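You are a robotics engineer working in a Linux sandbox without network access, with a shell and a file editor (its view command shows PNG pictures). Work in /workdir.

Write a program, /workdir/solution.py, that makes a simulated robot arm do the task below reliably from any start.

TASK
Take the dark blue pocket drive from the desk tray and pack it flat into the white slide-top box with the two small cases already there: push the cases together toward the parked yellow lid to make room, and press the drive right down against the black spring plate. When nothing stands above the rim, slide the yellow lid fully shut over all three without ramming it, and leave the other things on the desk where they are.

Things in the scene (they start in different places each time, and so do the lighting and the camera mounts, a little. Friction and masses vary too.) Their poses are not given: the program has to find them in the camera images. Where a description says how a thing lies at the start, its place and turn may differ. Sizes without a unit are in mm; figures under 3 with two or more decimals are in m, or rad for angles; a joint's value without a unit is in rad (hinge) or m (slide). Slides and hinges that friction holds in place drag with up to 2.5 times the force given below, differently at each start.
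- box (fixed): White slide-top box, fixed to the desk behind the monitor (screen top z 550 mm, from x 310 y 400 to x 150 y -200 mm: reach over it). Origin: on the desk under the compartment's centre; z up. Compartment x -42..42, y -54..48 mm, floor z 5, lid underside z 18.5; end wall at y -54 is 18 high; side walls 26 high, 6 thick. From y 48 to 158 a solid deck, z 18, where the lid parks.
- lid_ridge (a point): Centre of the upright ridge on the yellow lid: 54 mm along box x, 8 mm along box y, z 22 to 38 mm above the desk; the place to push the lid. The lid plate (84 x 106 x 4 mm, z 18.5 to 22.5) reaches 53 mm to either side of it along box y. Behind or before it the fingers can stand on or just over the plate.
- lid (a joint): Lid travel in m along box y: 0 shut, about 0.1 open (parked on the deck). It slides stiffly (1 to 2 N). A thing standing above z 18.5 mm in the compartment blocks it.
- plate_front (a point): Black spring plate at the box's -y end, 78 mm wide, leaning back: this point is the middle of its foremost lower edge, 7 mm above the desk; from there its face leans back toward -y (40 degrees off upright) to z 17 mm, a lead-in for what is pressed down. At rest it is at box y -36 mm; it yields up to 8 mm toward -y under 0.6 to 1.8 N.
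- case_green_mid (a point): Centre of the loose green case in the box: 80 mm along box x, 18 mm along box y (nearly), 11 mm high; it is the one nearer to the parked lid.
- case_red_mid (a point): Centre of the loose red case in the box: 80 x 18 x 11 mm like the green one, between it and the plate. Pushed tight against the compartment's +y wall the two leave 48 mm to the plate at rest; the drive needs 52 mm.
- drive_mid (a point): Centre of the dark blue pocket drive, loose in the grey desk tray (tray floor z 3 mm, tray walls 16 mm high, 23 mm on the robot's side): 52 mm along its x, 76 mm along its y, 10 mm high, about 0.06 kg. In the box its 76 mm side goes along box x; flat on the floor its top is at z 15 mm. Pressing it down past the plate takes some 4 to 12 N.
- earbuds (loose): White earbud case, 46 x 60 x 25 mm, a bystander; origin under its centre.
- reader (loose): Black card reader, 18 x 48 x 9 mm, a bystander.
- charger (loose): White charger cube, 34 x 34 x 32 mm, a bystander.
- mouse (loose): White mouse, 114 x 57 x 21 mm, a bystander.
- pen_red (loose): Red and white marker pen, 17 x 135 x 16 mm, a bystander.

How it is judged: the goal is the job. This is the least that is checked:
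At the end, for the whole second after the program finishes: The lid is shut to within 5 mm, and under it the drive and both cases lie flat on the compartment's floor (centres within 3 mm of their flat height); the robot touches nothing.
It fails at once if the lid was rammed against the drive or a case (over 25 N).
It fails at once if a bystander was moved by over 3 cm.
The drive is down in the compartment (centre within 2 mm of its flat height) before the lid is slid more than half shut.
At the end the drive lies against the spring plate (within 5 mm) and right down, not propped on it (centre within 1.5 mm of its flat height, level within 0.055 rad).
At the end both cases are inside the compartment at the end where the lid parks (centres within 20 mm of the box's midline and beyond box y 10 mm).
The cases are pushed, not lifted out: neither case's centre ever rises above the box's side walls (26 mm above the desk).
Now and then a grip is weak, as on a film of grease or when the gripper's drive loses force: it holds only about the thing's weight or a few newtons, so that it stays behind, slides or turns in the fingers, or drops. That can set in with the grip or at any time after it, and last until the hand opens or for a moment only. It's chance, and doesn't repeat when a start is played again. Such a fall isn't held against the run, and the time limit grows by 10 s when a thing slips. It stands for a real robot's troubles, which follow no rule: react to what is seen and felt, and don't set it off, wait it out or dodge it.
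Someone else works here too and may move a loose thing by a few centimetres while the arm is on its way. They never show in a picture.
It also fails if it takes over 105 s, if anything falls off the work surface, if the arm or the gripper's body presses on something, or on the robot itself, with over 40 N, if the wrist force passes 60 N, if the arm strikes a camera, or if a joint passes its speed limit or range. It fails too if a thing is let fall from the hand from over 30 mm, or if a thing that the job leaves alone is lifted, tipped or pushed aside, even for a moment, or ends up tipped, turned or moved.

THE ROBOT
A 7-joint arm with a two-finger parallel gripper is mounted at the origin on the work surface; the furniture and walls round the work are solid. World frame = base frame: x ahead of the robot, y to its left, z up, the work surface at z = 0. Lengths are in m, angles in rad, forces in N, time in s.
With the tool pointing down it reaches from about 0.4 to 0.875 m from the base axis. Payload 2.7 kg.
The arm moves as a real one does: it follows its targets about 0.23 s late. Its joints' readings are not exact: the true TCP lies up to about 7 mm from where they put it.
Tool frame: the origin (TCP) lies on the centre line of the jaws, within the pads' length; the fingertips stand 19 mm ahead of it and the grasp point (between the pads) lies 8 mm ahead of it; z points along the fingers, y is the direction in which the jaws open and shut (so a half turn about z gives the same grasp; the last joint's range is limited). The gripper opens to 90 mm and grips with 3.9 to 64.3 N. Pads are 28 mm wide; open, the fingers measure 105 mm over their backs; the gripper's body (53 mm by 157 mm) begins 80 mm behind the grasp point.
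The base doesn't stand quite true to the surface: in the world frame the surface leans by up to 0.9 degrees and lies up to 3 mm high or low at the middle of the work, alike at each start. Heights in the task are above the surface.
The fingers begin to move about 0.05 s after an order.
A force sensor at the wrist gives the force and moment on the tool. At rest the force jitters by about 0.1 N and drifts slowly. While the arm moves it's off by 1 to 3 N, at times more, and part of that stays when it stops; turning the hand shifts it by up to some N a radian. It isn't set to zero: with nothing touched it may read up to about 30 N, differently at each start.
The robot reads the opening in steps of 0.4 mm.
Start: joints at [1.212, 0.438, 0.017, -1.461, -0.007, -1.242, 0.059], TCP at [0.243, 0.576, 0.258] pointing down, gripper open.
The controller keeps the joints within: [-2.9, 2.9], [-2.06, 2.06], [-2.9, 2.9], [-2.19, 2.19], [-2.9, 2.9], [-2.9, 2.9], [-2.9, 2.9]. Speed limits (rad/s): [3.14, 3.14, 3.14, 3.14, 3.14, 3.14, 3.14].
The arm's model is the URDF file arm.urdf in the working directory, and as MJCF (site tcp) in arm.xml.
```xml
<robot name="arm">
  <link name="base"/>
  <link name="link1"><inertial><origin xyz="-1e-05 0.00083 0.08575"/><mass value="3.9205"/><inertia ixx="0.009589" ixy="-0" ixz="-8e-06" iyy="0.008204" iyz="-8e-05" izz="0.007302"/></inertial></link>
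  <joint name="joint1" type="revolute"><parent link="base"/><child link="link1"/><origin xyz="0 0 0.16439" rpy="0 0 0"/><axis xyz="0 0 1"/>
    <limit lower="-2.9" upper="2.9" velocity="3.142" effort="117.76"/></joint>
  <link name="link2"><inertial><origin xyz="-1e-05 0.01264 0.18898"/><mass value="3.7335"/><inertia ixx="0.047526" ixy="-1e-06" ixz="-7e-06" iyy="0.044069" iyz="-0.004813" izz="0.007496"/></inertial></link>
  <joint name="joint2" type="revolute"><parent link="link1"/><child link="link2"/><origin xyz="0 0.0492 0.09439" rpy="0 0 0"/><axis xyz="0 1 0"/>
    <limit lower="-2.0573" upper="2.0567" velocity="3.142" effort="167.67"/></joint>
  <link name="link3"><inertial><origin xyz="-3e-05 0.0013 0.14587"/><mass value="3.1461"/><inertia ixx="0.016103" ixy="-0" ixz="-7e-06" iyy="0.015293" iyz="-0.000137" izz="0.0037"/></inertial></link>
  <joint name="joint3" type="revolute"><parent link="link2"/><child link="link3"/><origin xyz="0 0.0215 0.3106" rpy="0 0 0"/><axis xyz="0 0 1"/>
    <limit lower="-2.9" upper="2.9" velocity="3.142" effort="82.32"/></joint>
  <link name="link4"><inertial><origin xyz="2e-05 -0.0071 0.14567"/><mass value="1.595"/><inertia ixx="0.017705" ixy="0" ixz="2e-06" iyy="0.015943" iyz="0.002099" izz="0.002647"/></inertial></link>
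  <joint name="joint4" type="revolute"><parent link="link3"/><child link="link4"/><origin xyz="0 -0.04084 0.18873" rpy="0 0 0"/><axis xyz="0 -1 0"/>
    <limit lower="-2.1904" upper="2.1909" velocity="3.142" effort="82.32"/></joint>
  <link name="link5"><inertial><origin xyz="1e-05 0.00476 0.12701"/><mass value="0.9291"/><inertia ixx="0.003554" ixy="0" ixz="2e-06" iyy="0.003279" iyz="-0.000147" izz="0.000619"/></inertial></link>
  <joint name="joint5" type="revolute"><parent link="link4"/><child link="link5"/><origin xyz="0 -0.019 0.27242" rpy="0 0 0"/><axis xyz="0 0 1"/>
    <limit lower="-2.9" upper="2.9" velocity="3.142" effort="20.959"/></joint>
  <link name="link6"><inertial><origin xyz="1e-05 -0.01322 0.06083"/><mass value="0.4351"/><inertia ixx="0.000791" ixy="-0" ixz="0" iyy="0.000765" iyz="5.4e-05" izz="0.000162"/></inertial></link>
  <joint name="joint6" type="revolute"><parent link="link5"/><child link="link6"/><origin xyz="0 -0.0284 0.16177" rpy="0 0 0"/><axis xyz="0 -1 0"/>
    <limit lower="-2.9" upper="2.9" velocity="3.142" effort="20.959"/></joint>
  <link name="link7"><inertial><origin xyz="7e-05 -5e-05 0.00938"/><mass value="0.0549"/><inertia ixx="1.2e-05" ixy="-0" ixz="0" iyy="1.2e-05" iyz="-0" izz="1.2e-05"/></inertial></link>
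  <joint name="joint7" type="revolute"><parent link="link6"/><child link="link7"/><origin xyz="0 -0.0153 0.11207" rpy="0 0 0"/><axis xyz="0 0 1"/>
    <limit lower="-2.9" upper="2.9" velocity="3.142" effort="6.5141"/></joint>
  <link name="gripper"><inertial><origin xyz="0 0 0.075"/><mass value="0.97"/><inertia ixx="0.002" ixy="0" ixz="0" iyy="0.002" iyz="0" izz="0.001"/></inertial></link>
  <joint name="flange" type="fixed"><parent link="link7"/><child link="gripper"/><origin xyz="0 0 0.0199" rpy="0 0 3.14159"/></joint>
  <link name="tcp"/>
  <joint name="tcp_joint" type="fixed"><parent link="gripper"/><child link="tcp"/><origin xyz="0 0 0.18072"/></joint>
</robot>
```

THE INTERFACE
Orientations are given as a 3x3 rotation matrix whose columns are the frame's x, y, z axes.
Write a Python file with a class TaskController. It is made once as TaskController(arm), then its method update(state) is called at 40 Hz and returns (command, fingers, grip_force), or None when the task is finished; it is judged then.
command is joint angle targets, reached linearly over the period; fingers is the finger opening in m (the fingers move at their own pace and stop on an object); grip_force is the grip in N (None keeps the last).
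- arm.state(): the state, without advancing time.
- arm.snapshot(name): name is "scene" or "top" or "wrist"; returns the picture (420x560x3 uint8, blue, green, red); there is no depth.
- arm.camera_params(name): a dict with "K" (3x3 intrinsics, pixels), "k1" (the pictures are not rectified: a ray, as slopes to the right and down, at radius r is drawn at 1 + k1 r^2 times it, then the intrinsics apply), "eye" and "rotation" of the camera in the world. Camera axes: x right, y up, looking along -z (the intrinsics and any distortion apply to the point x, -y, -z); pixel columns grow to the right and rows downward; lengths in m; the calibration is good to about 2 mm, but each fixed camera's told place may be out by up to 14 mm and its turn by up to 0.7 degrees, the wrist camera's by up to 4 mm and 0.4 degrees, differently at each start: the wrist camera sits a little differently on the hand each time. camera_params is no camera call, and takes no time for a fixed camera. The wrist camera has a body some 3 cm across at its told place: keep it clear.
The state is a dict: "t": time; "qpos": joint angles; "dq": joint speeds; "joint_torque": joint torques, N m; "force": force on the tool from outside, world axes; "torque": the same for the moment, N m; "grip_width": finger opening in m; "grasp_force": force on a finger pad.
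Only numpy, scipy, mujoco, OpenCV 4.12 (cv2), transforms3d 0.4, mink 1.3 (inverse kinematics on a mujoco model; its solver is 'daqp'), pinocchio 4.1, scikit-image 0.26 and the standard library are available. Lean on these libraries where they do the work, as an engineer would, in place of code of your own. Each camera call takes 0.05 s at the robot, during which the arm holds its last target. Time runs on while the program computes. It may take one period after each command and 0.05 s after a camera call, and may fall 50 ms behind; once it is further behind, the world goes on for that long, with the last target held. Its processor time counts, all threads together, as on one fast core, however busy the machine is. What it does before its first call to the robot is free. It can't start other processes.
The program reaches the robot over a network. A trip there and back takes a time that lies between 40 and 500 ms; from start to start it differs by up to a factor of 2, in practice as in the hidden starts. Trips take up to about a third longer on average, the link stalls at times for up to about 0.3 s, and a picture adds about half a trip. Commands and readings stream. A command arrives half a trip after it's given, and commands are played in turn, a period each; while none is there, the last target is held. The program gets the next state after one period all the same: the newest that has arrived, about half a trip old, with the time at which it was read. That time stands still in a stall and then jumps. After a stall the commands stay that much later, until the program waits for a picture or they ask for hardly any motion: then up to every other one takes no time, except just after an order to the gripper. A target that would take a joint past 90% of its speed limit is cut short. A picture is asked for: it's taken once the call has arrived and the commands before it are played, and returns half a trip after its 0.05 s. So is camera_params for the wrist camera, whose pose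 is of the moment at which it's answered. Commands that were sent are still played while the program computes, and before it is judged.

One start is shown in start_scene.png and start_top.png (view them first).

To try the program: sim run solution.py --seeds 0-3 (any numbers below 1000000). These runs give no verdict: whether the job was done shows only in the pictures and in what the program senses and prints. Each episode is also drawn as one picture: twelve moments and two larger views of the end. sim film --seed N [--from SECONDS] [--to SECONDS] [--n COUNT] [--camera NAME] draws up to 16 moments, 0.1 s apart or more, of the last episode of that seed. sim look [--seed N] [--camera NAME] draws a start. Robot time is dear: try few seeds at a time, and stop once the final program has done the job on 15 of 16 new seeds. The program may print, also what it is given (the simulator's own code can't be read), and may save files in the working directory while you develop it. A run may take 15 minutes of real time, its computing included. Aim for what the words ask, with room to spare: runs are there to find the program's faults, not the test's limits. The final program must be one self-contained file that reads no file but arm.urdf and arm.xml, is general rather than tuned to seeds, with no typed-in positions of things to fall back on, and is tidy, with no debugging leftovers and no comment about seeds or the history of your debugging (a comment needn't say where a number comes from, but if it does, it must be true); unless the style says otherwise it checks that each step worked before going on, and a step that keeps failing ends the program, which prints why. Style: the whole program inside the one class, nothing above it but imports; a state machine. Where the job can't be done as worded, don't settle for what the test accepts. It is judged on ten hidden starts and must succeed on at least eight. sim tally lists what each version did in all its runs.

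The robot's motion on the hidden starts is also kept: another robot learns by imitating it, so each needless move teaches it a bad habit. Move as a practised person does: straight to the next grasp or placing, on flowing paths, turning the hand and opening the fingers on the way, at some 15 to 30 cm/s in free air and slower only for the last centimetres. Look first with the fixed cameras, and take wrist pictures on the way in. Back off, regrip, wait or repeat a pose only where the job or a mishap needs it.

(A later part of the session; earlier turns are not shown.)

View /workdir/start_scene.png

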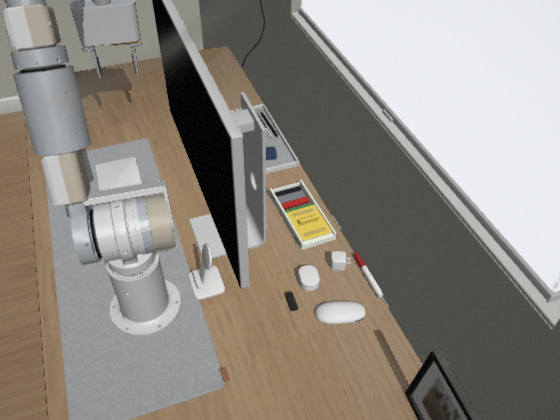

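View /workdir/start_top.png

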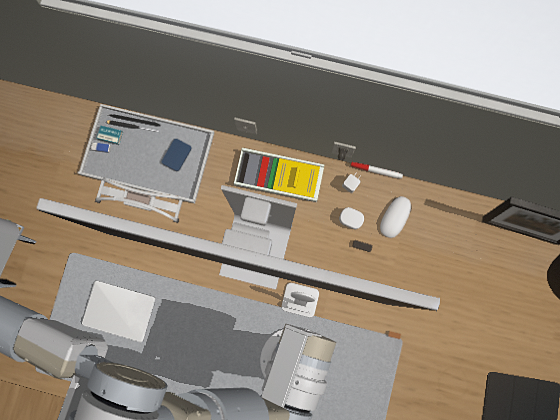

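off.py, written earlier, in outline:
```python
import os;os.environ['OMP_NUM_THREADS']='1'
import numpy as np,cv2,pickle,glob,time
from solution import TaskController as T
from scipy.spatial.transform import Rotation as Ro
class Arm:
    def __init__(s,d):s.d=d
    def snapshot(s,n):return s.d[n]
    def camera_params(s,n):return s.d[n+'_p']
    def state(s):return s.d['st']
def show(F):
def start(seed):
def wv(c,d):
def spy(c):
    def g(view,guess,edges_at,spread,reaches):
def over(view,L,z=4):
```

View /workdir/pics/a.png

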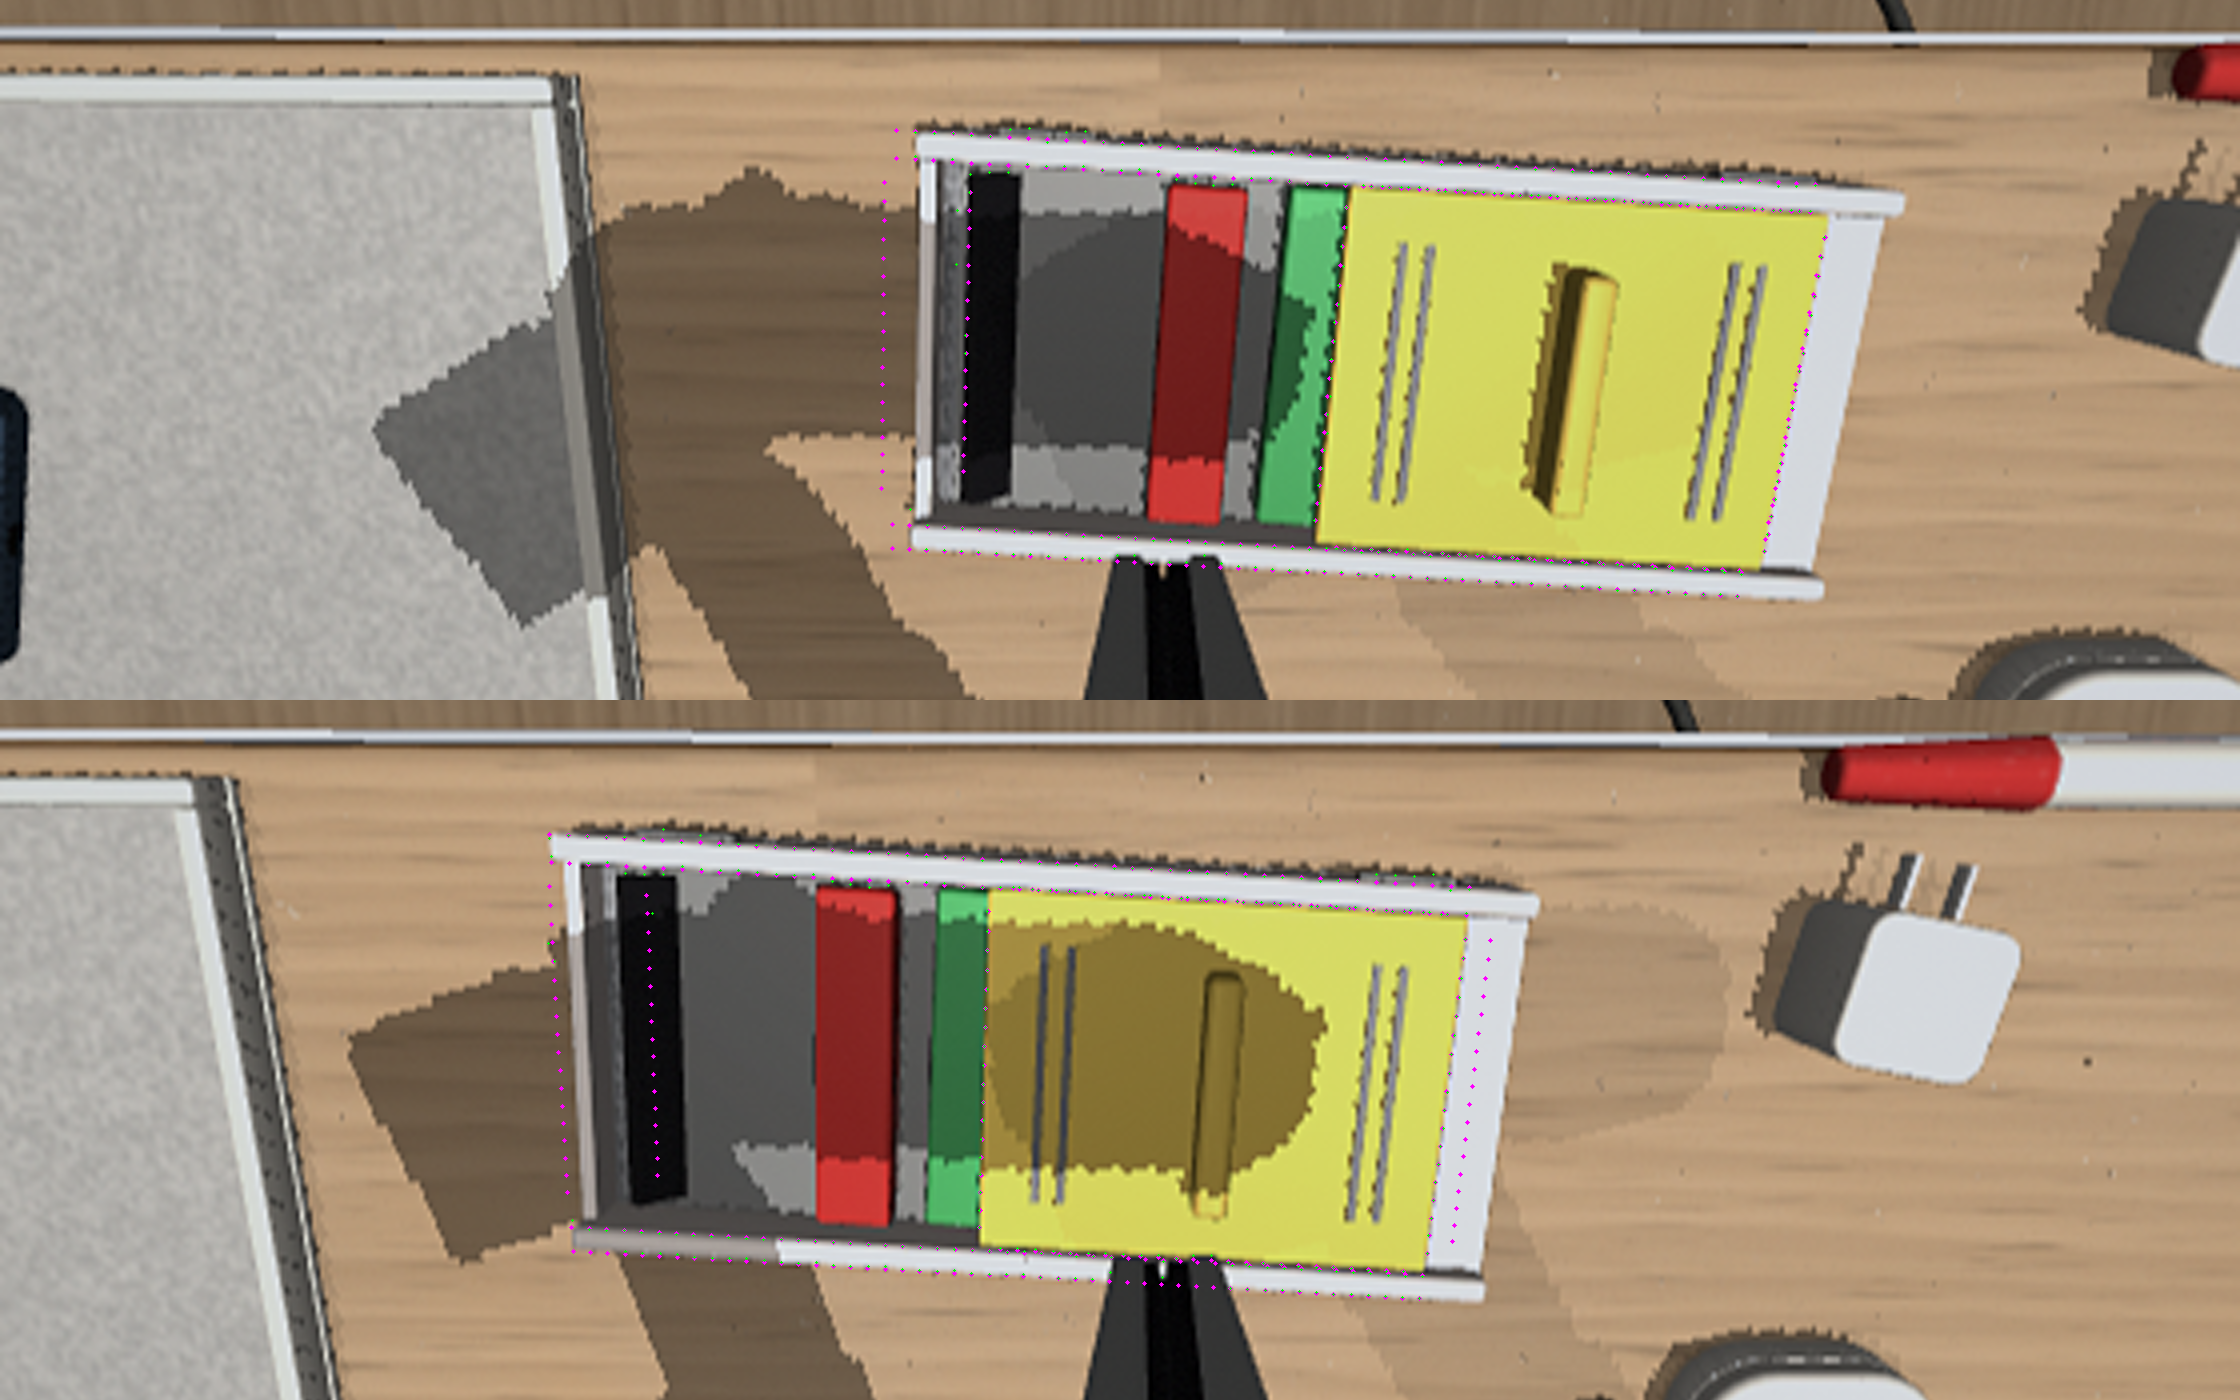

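```bash
cd /workdir; cat > o2.py <<'E'
from off import *
c,ok=start(5);spy(c);out,log=pickle.load(open('data/arm.pkl','rb'))
V=[wv(c,d) for d in out[3:]]
B=[]
for v in V:
    c.fit_box(v,c.spot_box(v));b=c.box@c.pose((0,c.measure_lid(v)-.110,0));B.append(b);print(show(b))
for name,y,z,up,cue in [('deck',.168,.018,-1,'white'),('endin',-.054,.018,-1,'white'),('endout',-.058,.018,1,'white'),('platefront',-.036,.007,-1,'dark'),('plateback',-.047,.016,1,'dark'),('lid-',.057,.0225,1,'yellow'),('lid+',.163,.0225,-1,'yellow')]:
    o=[]
    for v,b in zip(V,B):
        s=c.sample_edges([((-.034,y,z),(.034,y,z),(0,up,0),cue)]);px,n,seen=c.find_edges(v,b,s,7)
        m=c.project(v,c.carried(b,s[0]));m2=c.project(v,c.carried(b,s[0]+[0,.001,0]));e=((px-m)*n).sum(1)/((m2-m)*n).sum(1)
        eye=c.carried(np.linalg.inv(b),v['pose'][:3,3])
        o.append(f'{y*1e3+np.median(e[seen]):7.2f} ({seen.sum()}) slope {(y-eye[1])/(eye[2]-z):.2f}' if seen.any() else '-')
    print(name,o)
ims=[cv2.resize(cv2.convertScaleAbs(out[i]['wrist'][y:y+110,x:x+110],alpha=2.5),None,fx=7,fy=7,interpolation=cv2.INTER_CUBIC) for i,x,y in((2,180,140),(3,65,155))]
cv2.imwrite('pics/a.png',np.hstack(ims))
E
python o2.py
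```

View /workdir/pics/a.png

```text
[495.71  90.92   0.75   0.37   0.1  161.9 ]
[494.79  91.46   0.68   0.47   0.1  161.95]
[494.05  91.51   1.05   0.32   0.01 162.  ]
deck ['-', '-', '-']
endin [' -46.54 (13) slope 0.19', ' -51.48 (1) slope -0.20', '-']
endout ['-', ' -52.11 (1) slope -0.22', '-']
platefront [' -36.90 (17) slope 0.24', ' -40.49 (17) slope -0.14', ' -43.02 (17) slope -0.39']
plateback [' -45.76 (17) slope 0.21', ' -40.08 (5) slope -0.18', ' -44.16 (3) slope -0.43']
lid- ['  55.41 (17) slope 0.52', '  56.71 (17) slope 0.15', '  56.91 (17) slope -0.10']
lid+ [' 162.46 (1) slope 0.83', ' 163.21 (17) slope 0.49', ' 163.16 (17) slope 0.24']
```

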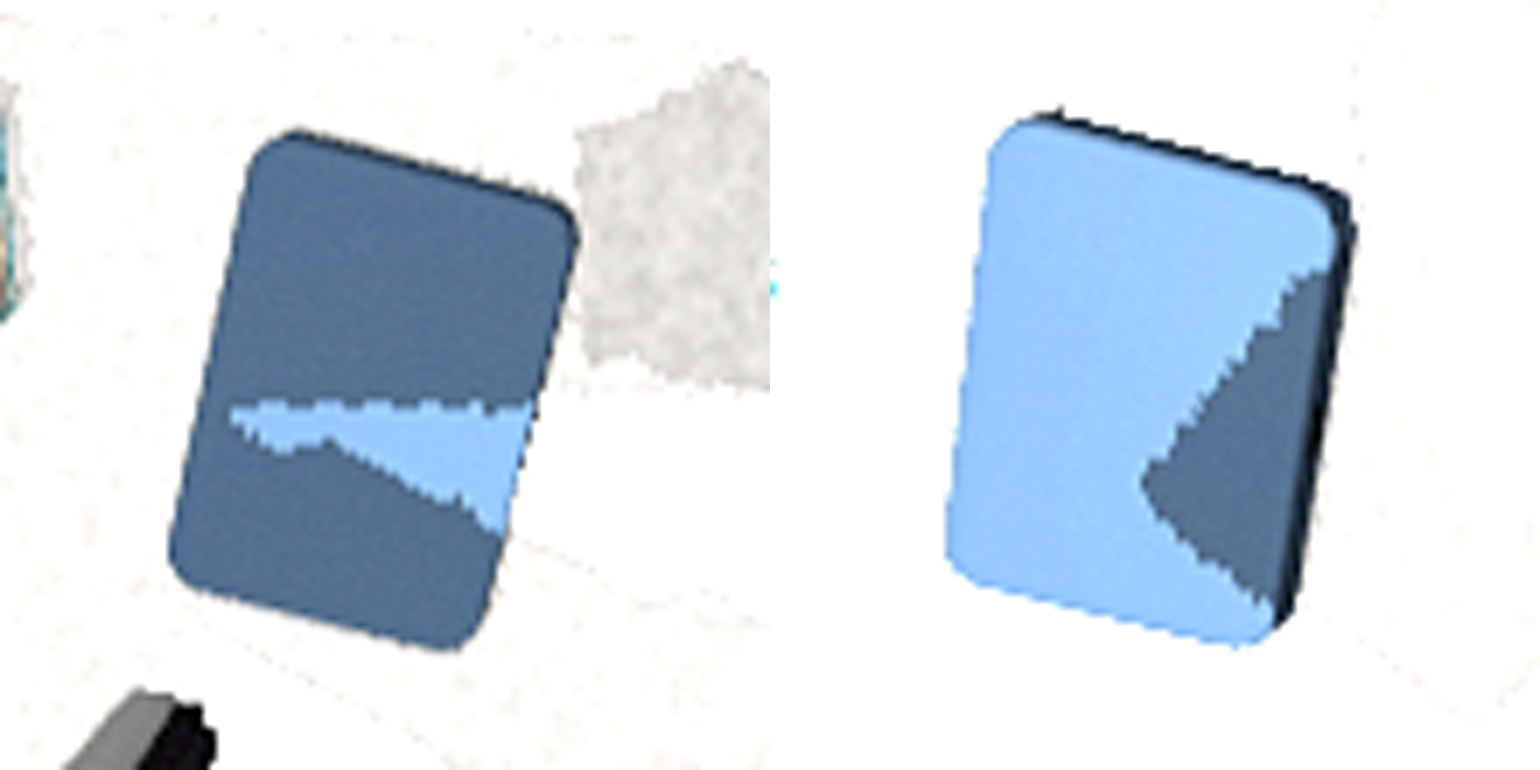

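```bash
cd /workdir; sed -i "s/-.110,0/-.092,0/; s/'deck',.168/'deck',.158/; s/'lid-',.057/'lid-',.039/; s/'lid+',.163/'lid+',.145/" o2.py; python o2.py
```

```text
[490.11  73.81   0.87   0.37   0.1  161.9 ]
[489.22  74.35   0.83   0.47   0.1  161.95]
[488.49  74.4    1.15   0.32   0.01 162.  ]
deck ['-', ' 159.84 (17) slope 0.53', ' 159.58 (17) slope 0.28']
endin [' -48.04 (17) slope 0.24', ' -53.18 (17) slope -0.15', ' -53.18 (17) slope -0.40']
endout [' -57.45 (17) slope 0.23', ' -56.70 (17) slope -0.16', ' -56.58 (17) slope -0.41']
platefront [' -35.29 (17) slope 0.29', ' -35.00 (17) slope -0.09', ' -34.96 (17) slope -0.33']
plateback [' -47.37 (17) slope 0.26', ' -46.31 (17) slope -0.12', ' -45.96 (17) slope -0.37']
lid- ['  37.41 (17) slope 0.52', '  38.71 (17) slope 0.15', '  38.91 (17) slope -0.10']
lid+ [' 144.46 (1) slope 0.83', ' 145.21 (17) slope 0.49', ' 145.16 (17) slope 0.24']
```

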